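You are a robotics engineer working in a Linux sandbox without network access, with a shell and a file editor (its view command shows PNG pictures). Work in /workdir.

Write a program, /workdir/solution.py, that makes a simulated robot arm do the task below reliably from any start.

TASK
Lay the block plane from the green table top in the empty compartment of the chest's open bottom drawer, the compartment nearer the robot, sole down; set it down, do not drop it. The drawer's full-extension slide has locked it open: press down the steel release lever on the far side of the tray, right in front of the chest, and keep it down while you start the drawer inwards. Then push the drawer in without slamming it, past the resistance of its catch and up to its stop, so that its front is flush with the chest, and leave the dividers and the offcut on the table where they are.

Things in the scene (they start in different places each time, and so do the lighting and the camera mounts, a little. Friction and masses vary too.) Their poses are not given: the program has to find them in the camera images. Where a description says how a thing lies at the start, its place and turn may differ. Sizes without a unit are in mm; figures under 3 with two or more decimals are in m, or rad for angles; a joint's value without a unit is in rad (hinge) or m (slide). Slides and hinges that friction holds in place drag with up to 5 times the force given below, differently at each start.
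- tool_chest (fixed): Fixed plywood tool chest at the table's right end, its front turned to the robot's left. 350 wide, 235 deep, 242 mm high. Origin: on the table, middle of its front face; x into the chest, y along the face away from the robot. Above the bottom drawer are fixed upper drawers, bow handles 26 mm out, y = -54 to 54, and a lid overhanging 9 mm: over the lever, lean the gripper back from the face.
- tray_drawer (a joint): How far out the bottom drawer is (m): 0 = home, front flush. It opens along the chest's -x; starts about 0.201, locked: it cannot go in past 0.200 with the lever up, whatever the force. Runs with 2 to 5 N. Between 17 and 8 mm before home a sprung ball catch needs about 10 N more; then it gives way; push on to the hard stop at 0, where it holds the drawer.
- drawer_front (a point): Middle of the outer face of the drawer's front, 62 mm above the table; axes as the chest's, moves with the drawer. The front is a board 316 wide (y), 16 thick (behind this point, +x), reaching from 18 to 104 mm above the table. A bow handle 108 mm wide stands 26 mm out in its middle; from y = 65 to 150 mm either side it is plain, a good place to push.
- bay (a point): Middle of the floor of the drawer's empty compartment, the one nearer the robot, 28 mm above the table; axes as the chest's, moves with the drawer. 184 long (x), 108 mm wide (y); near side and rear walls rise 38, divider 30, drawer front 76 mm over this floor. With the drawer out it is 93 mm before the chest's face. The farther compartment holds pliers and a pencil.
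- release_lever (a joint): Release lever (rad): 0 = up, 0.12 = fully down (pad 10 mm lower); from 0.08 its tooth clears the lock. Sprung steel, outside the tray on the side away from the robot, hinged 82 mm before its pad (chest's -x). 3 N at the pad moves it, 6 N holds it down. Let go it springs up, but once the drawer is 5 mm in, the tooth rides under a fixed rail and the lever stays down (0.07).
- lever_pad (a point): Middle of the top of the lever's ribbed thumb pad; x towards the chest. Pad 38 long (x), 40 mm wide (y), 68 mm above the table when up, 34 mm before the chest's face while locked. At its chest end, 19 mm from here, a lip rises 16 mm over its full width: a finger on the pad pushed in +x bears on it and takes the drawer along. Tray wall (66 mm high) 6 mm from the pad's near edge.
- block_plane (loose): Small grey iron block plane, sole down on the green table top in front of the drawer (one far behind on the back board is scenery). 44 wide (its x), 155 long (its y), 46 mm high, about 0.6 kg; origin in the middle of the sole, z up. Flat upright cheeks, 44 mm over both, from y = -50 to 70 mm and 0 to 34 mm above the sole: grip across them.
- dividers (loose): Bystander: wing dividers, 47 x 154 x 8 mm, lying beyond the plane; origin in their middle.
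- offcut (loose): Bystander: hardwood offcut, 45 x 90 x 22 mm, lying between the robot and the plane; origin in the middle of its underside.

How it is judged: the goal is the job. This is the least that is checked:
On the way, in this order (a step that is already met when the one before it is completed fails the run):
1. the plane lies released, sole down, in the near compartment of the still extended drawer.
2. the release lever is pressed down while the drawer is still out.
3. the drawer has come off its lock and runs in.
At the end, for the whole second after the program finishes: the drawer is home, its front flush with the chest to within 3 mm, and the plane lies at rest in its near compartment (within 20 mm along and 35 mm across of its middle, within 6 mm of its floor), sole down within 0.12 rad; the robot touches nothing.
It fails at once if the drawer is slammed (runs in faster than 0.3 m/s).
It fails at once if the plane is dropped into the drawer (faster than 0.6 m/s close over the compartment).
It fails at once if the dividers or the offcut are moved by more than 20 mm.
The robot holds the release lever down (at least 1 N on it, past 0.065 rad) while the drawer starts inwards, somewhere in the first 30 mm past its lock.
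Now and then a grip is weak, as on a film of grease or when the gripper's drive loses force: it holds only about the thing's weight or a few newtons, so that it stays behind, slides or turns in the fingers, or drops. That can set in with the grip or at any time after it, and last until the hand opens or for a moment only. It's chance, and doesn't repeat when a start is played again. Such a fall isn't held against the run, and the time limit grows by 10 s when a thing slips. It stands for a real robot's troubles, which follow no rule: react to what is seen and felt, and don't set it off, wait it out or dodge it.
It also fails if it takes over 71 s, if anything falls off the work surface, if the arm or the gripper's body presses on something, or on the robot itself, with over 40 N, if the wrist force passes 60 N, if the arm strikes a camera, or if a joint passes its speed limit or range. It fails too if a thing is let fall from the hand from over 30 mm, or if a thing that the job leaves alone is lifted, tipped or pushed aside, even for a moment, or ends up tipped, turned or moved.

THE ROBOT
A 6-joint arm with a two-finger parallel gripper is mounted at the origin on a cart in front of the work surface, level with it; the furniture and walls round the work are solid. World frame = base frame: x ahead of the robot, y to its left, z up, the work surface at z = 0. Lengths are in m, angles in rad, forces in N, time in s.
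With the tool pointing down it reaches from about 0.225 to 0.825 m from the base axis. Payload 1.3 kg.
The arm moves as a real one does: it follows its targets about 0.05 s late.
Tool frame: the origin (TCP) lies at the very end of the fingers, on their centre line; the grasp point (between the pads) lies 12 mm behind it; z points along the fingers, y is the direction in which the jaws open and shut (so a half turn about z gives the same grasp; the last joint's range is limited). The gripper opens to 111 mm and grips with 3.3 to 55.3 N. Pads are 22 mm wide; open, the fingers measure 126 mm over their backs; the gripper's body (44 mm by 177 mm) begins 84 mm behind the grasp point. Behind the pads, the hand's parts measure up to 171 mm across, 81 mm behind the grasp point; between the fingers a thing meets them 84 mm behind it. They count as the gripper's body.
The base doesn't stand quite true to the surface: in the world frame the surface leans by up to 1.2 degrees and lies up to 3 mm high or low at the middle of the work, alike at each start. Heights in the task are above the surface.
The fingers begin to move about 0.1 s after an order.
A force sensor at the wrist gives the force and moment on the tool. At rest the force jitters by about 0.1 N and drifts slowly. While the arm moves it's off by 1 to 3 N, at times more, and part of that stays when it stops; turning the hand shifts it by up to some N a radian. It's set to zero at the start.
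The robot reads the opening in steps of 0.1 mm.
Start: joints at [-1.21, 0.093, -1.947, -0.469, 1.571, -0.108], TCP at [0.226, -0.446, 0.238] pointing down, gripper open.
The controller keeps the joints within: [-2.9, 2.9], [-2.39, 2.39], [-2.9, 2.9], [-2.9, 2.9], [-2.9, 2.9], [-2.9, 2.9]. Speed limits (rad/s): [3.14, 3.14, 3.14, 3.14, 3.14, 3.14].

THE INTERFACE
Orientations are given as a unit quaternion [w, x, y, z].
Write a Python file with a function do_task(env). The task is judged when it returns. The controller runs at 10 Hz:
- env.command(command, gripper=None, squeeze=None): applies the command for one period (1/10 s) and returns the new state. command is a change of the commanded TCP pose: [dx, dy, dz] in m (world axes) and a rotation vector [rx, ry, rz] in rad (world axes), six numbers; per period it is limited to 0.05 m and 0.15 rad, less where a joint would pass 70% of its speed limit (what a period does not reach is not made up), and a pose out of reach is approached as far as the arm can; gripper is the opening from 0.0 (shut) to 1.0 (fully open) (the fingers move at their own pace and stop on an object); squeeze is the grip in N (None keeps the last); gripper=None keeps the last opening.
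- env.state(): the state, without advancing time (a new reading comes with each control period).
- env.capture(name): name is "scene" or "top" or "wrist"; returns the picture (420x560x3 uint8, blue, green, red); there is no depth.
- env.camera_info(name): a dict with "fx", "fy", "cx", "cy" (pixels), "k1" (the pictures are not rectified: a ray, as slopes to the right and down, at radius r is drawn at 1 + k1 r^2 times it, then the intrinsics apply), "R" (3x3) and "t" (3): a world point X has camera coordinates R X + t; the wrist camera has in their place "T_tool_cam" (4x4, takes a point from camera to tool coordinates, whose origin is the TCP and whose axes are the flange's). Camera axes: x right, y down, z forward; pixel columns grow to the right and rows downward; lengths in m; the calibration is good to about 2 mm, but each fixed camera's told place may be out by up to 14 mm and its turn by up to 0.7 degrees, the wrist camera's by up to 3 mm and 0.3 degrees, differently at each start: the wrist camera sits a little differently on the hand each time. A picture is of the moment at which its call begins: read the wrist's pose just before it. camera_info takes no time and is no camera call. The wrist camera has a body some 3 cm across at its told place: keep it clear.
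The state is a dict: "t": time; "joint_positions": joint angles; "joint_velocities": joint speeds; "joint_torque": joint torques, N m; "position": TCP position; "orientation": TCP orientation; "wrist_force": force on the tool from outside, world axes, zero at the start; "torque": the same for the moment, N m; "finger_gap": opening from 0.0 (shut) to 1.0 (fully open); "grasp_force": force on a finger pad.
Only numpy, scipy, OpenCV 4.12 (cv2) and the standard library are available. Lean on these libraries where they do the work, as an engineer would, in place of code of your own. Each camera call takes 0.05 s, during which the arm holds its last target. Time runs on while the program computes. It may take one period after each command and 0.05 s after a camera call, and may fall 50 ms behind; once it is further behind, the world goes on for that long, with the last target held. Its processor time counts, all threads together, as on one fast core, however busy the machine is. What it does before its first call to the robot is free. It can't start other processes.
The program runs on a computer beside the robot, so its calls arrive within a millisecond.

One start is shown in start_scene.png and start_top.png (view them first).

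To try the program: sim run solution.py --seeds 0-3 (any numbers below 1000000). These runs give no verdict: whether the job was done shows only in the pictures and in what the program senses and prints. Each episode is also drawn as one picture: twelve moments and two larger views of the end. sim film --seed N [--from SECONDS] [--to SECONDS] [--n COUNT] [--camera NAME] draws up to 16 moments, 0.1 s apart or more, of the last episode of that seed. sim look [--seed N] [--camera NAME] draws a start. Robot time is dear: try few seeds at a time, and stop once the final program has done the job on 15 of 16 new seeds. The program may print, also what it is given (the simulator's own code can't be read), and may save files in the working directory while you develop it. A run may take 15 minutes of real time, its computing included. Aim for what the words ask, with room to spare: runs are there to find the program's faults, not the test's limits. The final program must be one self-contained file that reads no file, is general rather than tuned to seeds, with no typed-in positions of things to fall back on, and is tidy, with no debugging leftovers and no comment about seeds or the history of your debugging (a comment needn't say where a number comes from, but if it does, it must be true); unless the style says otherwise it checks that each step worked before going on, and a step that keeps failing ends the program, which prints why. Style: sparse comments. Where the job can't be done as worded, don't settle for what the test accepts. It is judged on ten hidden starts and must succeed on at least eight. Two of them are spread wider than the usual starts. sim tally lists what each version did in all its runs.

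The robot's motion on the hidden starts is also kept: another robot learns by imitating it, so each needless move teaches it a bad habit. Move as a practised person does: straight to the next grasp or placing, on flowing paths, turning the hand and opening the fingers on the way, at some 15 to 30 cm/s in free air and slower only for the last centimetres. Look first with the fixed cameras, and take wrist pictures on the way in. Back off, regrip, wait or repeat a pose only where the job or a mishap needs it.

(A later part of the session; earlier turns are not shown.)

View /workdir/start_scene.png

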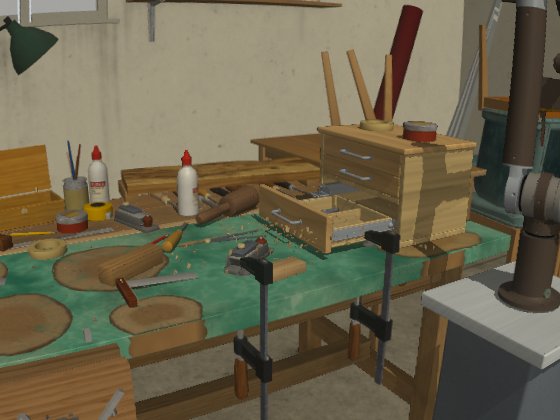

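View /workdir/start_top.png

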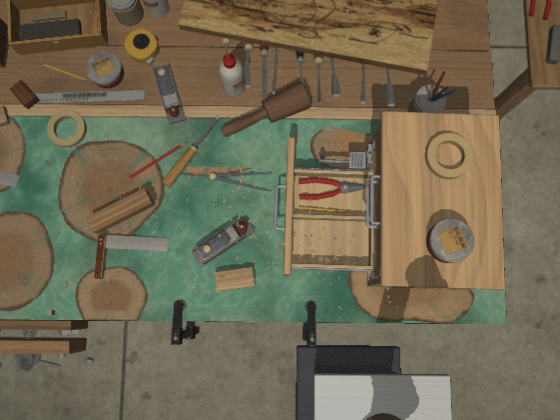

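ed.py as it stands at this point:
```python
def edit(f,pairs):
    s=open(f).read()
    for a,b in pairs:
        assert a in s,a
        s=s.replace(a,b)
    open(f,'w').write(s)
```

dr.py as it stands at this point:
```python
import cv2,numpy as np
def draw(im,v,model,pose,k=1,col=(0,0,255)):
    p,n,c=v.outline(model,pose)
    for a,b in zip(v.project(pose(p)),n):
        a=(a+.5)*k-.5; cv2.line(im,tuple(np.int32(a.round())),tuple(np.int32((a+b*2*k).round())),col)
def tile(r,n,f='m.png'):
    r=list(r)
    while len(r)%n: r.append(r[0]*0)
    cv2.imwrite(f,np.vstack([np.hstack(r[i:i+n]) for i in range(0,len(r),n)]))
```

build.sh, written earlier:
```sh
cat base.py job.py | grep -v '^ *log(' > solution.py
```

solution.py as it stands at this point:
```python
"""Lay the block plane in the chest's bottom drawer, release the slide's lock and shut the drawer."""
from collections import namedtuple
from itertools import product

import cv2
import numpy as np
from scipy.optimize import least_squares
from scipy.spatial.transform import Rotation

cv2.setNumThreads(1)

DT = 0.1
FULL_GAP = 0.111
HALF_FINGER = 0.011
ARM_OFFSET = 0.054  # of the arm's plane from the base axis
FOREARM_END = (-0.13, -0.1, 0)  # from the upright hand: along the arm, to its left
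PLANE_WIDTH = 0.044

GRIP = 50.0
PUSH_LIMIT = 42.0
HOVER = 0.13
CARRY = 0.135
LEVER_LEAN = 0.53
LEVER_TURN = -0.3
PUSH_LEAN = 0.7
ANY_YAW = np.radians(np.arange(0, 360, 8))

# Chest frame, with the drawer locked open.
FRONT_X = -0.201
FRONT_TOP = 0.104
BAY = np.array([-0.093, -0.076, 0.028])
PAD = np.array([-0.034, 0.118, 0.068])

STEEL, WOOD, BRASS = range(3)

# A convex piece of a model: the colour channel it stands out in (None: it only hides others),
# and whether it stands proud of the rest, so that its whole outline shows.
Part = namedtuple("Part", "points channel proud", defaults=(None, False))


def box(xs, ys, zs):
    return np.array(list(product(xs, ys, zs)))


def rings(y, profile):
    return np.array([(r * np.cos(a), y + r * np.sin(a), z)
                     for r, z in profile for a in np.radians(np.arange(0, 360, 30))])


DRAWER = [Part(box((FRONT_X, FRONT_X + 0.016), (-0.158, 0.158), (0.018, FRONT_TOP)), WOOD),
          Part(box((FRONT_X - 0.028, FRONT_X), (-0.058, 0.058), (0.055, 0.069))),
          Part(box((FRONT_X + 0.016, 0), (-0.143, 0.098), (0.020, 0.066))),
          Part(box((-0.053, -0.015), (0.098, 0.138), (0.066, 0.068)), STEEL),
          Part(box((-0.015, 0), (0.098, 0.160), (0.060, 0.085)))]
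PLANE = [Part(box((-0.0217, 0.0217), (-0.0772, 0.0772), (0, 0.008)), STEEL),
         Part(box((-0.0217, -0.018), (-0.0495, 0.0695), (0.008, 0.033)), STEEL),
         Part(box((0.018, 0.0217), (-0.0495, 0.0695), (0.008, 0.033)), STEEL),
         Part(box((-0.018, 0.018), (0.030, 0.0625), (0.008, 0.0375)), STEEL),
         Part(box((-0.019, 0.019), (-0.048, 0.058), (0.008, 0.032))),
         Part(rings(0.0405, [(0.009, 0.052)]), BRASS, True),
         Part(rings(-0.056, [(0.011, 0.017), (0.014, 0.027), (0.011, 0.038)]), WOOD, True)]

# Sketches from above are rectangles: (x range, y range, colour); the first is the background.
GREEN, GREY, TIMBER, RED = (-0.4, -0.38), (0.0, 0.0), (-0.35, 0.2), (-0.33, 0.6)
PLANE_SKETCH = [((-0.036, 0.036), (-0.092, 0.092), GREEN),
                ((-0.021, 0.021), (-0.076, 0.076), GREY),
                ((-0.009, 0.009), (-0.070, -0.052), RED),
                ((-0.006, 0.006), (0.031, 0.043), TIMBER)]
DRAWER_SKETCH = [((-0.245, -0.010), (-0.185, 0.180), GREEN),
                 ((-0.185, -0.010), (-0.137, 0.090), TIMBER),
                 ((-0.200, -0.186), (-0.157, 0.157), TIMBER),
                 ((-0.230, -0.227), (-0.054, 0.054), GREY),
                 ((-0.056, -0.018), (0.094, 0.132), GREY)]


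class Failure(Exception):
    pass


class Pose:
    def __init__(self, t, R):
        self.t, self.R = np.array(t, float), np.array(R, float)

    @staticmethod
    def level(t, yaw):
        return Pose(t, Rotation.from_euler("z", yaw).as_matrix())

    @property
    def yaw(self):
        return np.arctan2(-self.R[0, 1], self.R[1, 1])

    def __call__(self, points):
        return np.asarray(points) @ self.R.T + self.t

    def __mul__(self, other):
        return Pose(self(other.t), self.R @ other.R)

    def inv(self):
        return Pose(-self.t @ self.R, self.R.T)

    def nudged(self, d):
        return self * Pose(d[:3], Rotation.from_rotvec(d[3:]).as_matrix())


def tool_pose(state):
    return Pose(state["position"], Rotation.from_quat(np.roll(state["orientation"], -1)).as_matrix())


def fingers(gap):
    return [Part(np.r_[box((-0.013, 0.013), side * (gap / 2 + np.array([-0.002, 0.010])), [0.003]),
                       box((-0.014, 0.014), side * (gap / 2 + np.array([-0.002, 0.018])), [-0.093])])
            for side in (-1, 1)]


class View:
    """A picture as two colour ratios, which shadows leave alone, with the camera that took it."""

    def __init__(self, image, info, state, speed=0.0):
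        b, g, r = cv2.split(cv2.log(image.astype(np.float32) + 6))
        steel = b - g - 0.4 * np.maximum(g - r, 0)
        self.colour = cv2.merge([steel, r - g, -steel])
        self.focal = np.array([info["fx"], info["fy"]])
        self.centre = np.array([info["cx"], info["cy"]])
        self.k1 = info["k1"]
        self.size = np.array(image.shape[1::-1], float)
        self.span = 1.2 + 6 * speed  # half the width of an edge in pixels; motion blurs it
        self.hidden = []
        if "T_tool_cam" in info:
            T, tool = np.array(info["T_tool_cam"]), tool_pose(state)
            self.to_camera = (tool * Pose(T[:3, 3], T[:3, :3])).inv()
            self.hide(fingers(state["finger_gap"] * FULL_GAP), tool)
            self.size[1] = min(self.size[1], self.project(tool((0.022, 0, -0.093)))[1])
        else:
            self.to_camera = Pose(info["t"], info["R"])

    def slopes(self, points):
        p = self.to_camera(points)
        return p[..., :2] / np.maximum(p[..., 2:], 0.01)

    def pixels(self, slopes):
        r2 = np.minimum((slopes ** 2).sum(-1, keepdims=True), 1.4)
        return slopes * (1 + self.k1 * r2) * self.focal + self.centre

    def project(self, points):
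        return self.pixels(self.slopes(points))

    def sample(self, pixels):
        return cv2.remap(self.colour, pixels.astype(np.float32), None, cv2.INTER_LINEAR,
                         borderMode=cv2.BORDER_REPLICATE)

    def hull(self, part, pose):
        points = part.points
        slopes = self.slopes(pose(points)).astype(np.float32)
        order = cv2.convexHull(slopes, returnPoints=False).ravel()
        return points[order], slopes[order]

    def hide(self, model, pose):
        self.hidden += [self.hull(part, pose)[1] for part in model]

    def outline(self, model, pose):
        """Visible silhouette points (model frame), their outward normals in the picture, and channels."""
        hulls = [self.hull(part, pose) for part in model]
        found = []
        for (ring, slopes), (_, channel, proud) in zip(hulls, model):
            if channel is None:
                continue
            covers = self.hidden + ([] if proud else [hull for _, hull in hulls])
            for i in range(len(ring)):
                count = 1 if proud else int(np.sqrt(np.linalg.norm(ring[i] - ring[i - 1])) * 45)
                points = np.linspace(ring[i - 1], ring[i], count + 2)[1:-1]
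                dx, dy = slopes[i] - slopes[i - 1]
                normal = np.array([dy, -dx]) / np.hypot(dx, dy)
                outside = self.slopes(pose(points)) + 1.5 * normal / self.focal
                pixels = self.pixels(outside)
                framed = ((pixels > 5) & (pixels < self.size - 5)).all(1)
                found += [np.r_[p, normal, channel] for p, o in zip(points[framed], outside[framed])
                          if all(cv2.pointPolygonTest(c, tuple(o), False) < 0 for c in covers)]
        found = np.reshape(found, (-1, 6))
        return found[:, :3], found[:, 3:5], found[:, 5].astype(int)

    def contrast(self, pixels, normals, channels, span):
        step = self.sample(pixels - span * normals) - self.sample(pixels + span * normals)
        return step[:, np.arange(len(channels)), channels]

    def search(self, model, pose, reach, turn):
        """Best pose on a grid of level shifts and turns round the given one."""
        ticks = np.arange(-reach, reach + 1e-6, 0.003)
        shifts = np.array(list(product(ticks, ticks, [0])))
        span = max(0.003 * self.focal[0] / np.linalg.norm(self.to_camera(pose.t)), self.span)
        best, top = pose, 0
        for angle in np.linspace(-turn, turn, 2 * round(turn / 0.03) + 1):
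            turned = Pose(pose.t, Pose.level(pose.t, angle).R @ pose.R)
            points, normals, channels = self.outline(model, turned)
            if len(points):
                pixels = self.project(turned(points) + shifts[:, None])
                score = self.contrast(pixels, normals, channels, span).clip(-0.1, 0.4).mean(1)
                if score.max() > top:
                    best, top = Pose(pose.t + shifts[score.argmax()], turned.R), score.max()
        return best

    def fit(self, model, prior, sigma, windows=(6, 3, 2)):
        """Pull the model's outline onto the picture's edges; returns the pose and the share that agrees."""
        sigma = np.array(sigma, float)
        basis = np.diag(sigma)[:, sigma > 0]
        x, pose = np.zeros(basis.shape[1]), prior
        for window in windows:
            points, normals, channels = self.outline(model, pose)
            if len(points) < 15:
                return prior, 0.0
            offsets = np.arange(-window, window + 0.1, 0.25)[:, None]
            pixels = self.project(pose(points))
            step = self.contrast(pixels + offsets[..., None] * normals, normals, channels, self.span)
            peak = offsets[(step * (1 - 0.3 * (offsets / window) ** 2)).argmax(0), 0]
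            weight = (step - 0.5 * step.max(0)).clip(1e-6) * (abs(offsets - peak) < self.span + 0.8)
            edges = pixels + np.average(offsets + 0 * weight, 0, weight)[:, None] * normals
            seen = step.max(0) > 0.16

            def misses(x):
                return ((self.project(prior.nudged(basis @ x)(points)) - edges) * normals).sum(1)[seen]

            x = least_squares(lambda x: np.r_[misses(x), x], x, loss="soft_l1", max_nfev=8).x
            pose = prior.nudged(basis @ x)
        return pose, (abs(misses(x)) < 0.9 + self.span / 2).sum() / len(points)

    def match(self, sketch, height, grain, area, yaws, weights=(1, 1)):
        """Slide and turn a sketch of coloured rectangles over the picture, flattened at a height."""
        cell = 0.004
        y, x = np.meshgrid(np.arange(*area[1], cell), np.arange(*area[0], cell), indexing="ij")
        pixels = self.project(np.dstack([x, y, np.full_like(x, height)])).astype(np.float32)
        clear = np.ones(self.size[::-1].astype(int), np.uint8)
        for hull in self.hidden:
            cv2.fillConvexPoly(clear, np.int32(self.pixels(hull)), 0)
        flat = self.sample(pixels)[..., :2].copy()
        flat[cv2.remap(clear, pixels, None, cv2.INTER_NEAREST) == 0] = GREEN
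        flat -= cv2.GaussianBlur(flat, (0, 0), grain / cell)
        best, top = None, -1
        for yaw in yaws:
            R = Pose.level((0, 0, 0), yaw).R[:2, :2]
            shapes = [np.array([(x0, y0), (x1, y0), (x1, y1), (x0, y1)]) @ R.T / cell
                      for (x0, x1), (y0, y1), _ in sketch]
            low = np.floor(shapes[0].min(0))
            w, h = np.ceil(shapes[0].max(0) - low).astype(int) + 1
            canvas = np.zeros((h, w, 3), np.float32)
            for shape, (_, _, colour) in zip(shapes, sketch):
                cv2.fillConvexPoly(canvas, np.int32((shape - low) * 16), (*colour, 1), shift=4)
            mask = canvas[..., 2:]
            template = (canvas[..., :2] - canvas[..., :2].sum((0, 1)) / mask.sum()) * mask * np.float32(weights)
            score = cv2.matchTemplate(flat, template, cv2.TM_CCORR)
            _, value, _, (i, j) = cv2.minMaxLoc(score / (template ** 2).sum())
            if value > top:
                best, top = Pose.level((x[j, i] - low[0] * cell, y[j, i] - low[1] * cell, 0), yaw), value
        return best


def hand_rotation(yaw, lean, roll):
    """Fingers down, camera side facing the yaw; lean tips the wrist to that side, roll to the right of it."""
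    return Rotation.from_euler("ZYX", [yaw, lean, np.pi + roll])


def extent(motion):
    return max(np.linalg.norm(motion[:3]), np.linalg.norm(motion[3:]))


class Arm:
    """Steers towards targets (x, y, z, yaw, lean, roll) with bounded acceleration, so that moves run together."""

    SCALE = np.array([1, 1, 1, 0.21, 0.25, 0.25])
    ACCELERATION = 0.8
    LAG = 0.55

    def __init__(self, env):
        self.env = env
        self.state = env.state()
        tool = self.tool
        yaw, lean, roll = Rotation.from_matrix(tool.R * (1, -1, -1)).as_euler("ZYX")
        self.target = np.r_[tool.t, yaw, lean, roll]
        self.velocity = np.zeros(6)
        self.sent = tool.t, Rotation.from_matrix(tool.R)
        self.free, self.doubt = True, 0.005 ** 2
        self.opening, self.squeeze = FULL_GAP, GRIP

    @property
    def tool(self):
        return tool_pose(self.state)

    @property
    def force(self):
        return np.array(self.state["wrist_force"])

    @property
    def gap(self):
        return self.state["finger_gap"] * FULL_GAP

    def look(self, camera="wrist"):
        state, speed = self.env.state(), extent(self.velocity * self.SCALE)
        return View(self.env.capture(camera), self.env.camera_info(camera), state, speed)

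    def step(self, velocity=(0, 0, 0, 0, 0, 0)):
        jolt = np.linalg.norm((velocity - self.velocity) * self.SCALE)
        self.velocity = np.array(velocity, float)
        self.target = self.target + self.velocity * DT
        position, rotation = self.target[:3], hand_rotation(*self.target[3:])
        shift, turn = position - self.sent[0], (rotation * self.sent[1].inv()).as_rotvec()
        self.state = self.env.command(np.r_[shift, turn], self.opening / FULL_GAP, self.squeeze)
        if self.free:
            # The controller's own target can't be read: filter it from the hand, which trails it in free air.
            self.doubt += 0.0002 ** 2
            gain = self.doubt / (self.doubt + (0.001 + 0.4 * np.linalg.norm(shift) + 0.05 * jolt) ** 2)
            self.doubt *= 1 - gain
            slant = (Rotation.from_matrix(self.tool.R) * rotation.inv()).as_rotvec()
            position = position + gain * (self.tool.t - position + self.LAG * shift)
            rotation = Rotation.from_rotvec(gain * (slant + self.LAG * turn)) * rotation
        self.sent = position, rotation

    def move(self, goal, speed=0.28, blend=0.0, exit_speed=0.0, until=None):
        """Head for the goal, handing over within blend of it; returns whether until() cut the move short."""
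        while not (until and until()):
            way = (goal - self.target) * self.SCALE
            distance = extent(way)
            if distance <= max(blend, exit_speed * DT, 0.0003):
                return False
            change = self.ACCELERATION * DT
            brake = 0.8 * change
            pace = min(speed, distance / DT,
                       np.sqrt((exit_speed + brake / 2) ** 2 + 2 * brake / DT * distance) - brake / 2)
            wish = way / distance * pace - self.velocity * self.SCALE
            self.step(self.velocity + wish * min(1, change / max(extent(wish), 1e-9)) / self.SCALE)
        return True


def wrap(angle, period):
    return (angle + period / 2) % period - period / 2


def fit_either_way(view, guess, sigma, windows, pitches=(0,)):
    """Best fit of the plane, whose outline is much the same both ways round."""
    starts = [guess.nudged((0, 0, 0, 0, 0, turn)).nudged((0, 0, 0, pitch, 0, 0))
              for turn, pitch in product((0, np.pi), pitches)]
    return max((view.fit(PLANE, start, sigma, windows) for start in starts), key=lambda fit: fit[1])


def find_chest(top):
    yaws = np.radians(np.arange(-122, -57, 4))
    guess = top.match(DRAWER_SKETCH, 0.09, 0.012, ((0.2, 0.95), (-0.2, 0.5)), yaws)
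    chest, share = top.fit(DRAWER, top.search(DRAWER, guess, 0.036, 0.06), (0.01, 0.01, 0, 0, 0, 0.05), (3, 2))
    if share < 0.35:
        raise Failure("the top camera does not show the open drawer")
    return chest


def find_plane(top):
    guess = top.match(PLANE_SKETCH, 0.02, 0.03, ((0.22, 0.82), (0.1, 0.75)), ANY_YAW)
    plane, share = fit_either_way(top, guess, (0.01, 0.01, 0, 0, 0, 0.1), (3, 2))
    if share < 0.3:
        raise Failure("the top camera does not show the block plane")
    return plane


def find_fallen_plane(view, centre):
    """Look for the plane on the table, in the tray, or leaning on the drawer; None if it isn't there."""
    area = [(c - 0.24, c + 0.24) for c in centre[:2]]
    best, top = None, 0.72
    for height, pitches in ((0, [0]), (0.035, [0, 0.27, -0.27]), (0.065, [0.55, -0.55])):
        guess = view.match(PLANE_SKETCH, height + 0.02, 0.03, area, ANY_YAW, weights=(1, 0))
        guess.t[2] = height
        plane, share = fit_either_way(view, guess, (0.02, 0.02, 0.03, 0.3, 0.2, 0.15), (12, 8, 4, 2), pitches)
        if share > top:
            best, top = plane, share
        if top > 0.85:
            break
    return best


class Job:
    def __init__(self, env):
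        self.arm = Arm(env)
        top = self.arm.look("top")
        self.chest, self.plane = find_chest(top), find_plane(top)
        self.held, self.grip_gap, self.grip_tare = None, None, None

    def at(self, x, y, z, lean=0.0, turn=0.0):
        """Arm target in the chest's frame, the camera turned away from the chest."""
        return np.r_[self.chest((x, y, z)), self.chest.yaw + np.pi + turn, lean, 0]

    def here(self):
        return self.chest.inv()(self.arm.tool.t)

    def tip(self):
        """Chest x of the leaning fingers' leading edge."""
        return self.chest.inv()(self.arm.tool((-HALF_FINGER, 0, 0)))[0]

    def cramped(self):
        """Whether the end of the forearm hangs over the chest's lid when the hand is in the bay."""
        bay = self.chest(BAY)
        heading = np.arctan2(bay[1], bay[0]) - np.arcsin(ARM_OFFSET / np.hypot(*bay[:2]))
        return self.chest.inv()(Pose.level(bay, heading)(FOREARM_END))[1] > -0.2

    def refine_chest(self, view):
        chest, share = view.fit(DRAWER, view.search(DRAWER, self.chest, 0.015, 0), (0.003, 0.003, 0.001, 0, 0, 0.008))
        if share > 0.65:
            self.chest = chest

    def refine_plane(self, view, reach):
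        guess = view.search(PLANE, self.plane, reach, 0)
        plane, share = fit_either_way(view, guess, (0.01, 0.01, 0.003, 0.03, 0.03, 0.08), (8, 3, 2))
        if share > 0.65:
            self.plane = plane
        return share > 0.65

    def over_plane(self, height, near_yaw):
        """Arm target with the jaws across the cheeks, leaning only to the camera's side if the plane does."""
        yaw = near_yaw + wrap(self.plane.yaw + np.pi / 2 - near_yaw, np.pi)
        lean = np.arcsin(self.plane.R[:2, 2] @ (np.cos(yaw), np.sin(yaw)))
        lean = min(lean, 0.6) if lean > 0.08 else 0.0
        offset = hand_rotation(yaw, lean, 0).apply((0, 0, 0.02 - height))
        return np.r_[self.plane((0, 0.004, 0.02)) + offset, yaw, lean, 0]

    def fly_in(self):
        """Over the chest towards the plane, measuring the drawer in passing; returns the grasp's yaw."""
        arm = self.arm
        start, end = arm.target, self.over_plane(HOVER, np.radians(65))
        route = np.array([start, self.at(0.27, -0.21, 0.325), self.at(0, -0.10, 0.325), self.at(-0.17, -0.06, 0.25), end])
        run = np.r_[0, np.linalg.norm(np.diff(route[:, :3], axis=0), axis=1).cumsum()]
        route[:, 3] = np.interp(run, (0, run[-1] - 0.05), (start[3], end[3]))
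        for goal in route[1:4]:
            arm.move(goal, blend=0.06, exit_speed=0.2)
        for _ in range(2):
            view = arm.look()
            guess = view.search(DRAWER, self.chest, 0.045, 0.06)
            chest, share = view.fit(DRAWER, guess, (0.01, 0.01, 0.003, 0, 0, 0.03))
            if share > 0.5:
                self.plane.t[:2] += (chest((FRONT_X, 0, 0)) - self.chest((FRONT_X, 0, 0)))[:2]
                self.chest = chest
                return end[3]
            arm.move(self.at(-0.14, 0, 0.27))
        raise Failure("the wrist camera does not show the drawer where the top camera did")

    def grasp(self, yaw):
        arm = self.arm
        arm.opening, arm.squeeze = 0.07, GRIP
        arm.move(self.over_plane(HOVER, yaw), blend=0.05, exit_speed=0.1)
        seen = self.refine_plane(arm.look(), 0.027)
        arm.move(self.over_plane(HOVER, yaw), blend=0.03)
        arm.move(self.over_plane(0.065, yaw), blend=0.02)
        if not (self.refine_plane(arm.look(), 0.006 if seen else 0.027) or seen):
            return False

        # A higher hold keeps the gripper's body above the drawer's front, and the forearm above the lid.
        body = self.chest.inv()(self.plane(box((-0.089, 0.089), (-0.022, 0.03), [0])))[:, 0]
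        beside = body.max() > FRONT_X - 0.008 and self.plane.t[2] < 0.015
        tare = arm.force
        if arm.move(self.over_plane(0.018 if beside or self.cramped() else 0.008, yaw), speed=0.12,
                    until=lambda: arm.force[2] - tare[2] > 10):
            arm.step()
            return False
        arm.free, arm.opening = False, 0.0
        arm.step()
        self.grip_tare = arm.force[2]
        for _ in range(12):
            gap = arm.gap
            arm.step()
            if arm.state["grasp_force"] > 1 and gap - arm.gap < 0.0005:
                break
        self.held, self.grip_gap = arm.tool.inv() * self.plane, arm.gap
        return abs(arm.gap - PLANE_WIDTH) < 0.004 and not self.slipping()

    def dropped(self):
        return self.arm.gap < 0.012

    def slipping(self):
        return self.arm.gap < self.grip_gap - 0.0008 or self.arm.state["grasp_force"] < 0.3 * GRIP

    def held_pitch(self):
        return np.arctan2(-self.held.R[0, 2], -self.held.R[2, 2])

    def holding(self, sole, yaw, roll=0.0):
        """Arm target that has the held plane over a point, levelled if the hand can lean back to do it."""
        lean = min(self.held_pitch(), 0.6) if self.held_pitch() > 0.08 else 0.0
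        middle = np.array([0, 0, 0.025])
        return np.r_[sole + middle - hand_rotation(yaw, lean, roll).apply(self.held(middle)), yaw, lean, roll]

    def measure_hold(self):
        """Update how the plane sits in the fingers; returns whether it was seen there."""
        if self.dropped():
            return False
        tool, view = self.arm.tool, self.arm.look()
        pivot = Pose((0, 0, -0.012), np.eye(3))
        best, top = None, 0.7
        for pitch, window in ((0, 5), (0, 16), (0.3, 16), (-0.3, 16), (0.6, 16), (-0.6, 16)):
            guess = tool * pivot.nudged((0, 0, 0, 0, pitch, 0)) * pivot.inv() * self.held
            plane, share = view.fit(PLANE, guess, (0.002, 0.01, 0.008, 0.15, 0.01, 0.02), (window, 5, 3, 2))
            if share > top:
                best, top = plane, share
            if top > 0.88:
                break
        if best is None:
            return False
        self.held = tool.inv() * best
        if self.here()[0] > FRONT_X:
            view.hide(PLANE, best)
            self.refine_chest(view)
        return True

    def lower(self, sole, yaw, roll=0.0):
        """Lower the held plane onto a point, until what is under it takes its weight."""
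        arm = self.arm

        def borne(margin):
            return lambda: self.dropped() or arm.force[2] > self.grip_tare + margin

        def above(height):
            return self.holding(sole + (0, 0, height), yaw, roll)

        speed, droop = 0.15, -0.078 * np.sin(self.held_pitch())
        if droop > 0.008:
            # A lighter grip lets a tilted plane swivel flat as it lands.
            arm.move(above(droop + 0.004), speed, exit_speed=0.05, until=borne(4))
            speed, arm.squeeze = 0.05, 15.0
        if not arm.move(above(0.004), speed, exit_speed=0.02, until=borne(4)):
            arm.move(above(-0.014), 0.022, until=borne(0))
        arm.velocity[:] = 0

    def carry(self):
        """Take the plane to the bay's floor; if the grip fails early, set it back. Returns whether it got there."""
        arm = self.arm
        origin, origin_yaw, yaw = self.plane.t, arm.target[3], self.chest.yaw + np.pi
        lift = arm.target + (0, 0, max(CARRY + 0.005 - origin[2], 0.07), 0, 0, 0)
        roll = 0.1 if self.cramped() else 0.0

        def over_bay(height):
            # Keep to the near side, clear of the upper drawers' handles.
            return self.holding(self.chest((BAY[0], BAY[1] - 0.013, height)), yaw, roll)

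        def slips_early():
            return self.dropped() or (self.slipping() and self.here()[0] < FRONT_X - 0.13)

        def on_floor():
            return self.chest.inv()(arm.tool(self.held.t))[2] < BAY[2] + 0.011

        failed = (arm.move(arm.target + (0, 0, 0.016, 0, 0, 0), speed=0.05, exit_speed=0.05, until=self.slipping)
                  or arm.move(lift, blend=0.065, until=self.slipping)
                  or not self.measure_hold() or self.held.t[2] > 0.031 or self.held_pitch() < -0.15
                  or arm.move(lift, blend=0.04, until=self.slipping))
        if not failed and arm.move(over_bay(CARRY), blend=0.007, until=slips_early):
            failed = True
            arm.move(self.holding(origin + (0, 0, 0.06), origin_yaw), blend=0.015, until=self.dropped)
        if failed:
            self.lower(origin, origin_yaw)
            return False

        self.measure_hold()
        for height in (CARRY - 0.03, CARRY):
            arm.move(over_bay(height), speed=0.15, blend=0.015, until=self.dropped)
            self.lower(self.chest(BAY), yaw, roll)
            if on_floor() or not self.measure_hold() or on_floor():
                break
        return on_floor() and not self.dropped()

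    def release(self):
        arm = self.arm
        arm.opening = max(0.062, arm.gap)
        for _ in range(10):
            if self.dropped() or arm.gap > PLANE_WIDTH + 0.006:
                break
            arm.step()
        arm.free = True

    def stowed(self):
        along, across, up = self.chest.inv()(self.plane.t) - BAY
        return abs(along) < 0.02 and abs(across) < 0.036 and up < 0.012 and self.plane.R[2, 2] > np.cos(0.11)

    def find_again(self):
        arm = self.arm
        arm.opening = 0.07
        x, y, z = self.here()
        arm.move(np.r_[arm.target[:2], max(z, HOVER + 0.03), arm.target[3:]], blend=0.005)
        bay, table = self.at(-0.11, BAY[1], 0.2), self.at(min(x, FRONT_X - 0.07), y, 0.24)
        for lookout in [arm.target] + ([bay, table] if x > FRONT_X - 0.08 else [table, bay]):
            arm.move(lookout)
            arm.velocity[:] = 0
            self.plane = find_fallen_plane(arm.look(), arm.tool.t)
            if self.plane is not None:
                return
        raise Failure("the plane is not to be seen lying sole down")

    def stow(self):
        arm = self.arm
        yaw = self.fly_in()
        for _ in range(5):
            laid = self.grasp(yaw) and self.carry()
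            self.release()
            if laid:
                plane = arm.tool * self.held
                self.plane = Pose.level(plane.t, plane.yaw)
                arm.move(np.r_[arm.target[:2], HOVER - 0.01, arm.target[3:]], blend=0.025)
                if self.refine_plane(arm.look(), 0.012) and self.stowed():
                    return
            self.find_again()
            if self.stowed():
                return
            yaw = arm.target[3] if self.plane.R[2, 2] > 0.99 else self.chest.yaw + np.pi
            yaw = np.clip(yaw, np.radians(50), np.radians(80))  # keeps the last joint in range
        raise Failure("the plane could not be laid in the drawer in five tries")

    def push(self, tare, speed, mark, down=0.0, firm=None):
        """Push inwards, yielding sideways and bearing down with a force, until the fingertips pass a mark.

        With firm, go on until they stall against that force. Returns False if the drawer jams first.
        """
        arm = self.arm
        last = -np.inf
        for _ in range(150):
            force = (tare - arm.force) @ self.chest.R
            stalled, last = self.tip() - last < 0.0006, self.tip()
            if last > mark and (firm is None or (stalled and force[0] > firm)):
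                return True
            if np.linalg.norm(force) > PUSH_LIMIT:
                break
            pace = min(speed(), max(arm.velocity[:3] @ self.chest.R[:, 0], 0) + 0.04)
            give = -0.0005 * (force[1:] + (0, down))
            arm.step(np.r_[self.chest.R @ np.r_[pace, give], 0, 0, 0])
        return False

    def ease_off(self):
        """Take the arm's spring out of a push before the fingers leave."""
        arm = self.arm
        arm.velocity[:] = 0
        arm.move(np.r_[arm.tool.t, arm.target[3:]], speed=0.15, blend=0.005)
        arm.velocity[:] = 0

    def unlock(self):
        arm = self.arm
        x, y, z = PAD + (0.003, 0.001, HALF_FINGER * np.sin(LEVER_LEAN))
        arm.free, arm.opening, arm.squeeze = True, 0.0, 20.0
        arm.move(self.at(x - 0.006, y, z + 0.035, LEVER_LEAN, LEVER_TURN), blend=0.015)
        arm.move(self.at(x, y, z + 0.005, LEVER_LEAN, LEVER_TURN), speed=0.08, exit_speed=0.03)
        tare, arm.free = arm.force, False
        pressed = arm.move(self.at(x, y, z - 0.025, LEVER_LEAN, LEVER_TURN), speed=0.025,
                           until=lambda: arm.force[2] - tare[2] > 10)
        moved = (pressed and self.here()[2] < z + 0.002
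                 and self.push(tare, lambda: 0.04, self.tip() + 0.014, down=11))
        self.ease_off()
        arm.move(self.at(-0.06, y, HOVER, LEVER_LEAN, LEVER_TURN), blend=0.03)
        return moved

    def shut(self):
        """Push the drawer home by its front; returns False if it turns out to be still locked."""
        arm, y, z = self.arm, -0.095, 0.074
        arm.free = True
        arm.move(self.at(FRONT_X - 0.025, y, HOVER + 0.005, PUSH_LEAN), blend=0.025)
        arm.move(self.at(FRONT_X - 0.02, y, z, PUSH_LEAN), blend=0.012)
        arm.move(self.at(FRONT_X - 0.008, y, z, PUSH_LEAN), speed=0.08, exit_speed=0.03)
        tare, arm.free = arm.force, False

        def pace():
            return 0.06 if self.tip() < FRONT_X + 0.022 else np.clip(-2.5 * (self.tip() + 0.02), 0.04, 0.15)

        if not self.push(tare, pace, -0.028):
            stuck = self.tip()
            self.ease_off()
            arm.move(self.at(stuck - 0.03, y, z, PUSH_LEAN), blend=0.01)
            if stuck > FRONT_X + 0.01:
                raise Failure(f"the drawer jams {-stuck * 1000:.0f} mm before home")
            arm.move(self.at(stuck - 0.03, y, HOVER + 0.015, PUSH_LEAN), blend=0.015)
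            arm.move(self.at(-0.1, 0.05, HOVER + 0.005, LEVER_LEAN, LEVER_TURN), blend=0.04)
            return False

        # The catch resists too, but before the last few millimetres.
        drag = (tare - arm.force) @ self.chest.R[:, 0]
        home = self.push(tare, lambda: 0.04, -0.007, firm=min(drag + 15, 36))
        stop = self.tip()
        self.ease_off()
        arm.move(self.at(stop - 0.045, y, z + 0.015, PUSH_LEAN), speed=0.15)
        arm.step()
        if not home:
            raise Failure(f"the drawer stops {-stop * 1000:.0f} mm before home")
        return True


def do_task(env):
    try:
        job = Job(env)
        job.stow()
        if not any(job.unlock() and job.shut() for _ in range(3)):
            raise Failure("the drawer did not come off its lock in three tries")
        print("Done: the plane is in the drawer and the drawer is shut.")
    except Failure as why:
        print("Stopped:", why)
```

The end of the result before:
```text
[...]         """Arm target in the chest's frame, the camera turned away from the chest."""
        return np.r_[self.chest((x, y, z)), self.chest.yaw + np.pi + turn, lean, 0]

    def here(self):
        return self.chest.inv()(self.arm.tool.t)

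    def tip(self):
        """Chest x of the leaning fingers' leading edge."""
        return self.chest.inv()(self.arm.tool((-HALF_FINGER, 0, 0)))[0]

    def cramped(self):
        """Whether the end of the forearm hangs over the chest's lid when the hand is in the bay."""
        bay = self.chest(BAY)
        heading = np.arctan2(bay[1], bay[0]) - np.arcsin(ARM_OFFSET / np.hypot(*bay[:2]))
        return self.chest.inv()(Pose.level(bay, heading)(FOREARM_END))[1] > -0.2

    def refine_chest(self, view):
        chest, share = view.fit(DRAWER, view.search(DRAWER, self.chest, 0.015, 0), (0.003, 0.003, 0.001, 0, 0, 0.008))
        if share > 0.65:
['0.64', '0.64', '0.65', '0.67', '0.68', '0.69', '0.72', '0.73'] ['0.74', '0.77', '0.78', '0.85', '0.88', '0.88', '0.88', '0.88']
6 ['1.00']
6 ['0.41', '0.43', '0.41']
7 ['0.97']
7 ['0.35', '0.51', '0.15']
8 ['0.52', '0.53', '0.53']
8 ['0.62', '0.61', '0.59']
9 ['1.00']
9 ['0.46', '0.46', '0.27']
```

```bash
cd /workdir; python3 - <<'E'
from ed import edit
s=open('job.py').read();i=s.index("        speed, droop =");j=s.index("        arm.velocity[:] = 0",i)
s=s[:i]+'''        # Slow down early enough for a plane that has slid down the pads or hangs tilted.
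        droop = max(-0.078 * np.sin(self.held_pitch()), 0)
        if not arm.move(above(droop + (0.018 if self.hold_seen else 0.05)), 0.16, exit_speed=0.05, until=borne(4)):
            if droop > 0.008:
                arm.squeeze = 15.0  # lets it swivel flat as it lands
            if not arm.move(above(0.003), 0.05, exit_speed=0.02, until=borne(3)):
                arm.move(above(-0.014), 0.022, until=borne(0))
'''+s[j:]
open('job.py','w').write(s)
edit('job.py',[("        self.held, self.grip_gap, self.grip_tare = None, None, None\n","        self.held, self.hold_seen = None, False\n        self.grip_gap, self.grip_tare = None, None\n"),
("        if best is None:\n            return False\n","        self.hold_seen = best is not None\n        if best is None:\n            return False\n"),
("        if failed:\n","        if failed:\n            self.measure_hold()\n"),
("        route = np.array([start, self.at(0.27, -0.21, 0.325), self.at(0, -0.10, 0.325), self.at(-0.17, -0.06, 0.25), end])","        over_chest = [self.at(0.27, -0.21, 0.325), self.at(0, -0.10, 0.325), self.at(-0.17, -0.06, 0.25)]\n        route = np.array([start, *over_chest, end])"),
("            if on_floor() or not self.measure_hold() or on_floor():","            # Stopped high: either the plane has slid in the fingers, or it met a wall.\n            if on_floor() or not self.measure_hold() or on_floor():")])
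edit('base.py',[("as two colour ratios","as colour ratios")])
E
sh build.sh; sim run solution.py --seeds 100-103; sim run solution.py --seeds 104-107
cat > ends.py <<'E'
import sys,glob,os
from dr import *
r=[]
for s in range(int(sys.argv[1]),int(sys.argv[2])+1):
    im=cv2.imread(max(glob.glob('pics/film_*_%d.png'%s),key=os.path.getmtime))
    r.append(np.hstack([cv2.resize(im[285:385,700:850],(510,340),interpolation=cv2.INTER_CUBIC),cv2.resize(im[675:],(906,340))]))
tile(r,2)
E
python3 ends.py 100 107
```

View /workdir/m.png

```text
seed 100: ran (19.8 s, 0.35 s of it while the program computed)
  peaks (forces smoothed over 0.04 s; joint_speed as a share of its limit): {'wrist_N': 25.41, 'joint_speed': 0.53}
  printed:
    Done: the plane is in the drawer and the drawer is shut.
seed 101: ran (20.86 s, 0.31 s of it while the program computed)
  peaks (forces smoothed over 0.04 s; joint_speed as a share of its limit): {'wrist_N': 28.3, 'joint_speed': 0.38}
  printed:
    Done: the plane is in the drawer and the drawer is shut.
seed 102: ran (19.62 s, 0.37 s of it while the program computed)
  peaks (forces smoothed over 0.04 s; joint_speed as a share of its limit): {'wrist_N': 25.39, 'joint_speed': 0.37}
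  printed:
    Done: the plane is in the drawer and the drawer is shut.
seed 103: ran (20.7 s, 0.25 s of it while the program computed)
  peaks (forces smoothed over 0.04 s; joint_speed as a share of its limit): {'wrist_N': 30.97, 'joint_speed': 0.44}
  printed:
    Done: the plane is in the drawer and the drawer is shut.
seed 100 drawn, picture: /workdir/pics/film_32_100.png
seed 101 drawn, picture: /workdir/pics/film_32_101.png
seed 102 drawn, picture: /workdir/pics/film_32_102.png
seed 103 drawn, picture: /workdir/pics/film_32_103.png
4 run
seed 104: ran (19.4 s, 0.45 s of it while the program computed)
  peaks (forces smoothed over 0.04 s; joint_speed as a share of its limit): {'wrist_N': 22.07, 'joint_speed': 0.54}
  printed:
    Done: the plane is in the drawer and the drawer is shut.
seed 105: ran (21.32 s, 0.47 s of it while the program computed)
  peaks (forces smoothed over 0.04 s; joint_speed as a share of its limit): {'wrist_N': 29.89, 'joint_speed': 0.38}
  printed:
    Done: the plane is in the drawer and the drawer is shut.
seed 106: ran (20.41 s, 0.56 s of it while the program computed)
  peaks (forces smoothed over 0.04 s; joint_speed as a share of its limit): {'wrist_N': 29.65, 'joint_speed': 0.41}
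  printed:
    Done: the plane is in the drawer and the drawer is shut.
seed 107: ran (20.43 s, 0.48 s of it while the program computed)
  peaks (forces smoothed over 0.04 s; joint_speed as a share of its limit): {'wrist_N': 31.26, 'joint_speed': 0.43}
  printed:
    Done: the plane is in the drawer and the drawer is shut.
seed 104 drawn, picture: /workdir/pics/film_36_104.png
seed 105 drawn, picture: /workdir/pics/film_36_105.png
seed 106 drawn, picture: /workdir/pics/film_36_106.png
seed 107 drawn, picture: /workdir/pics/film_36_107.png
4 run
```

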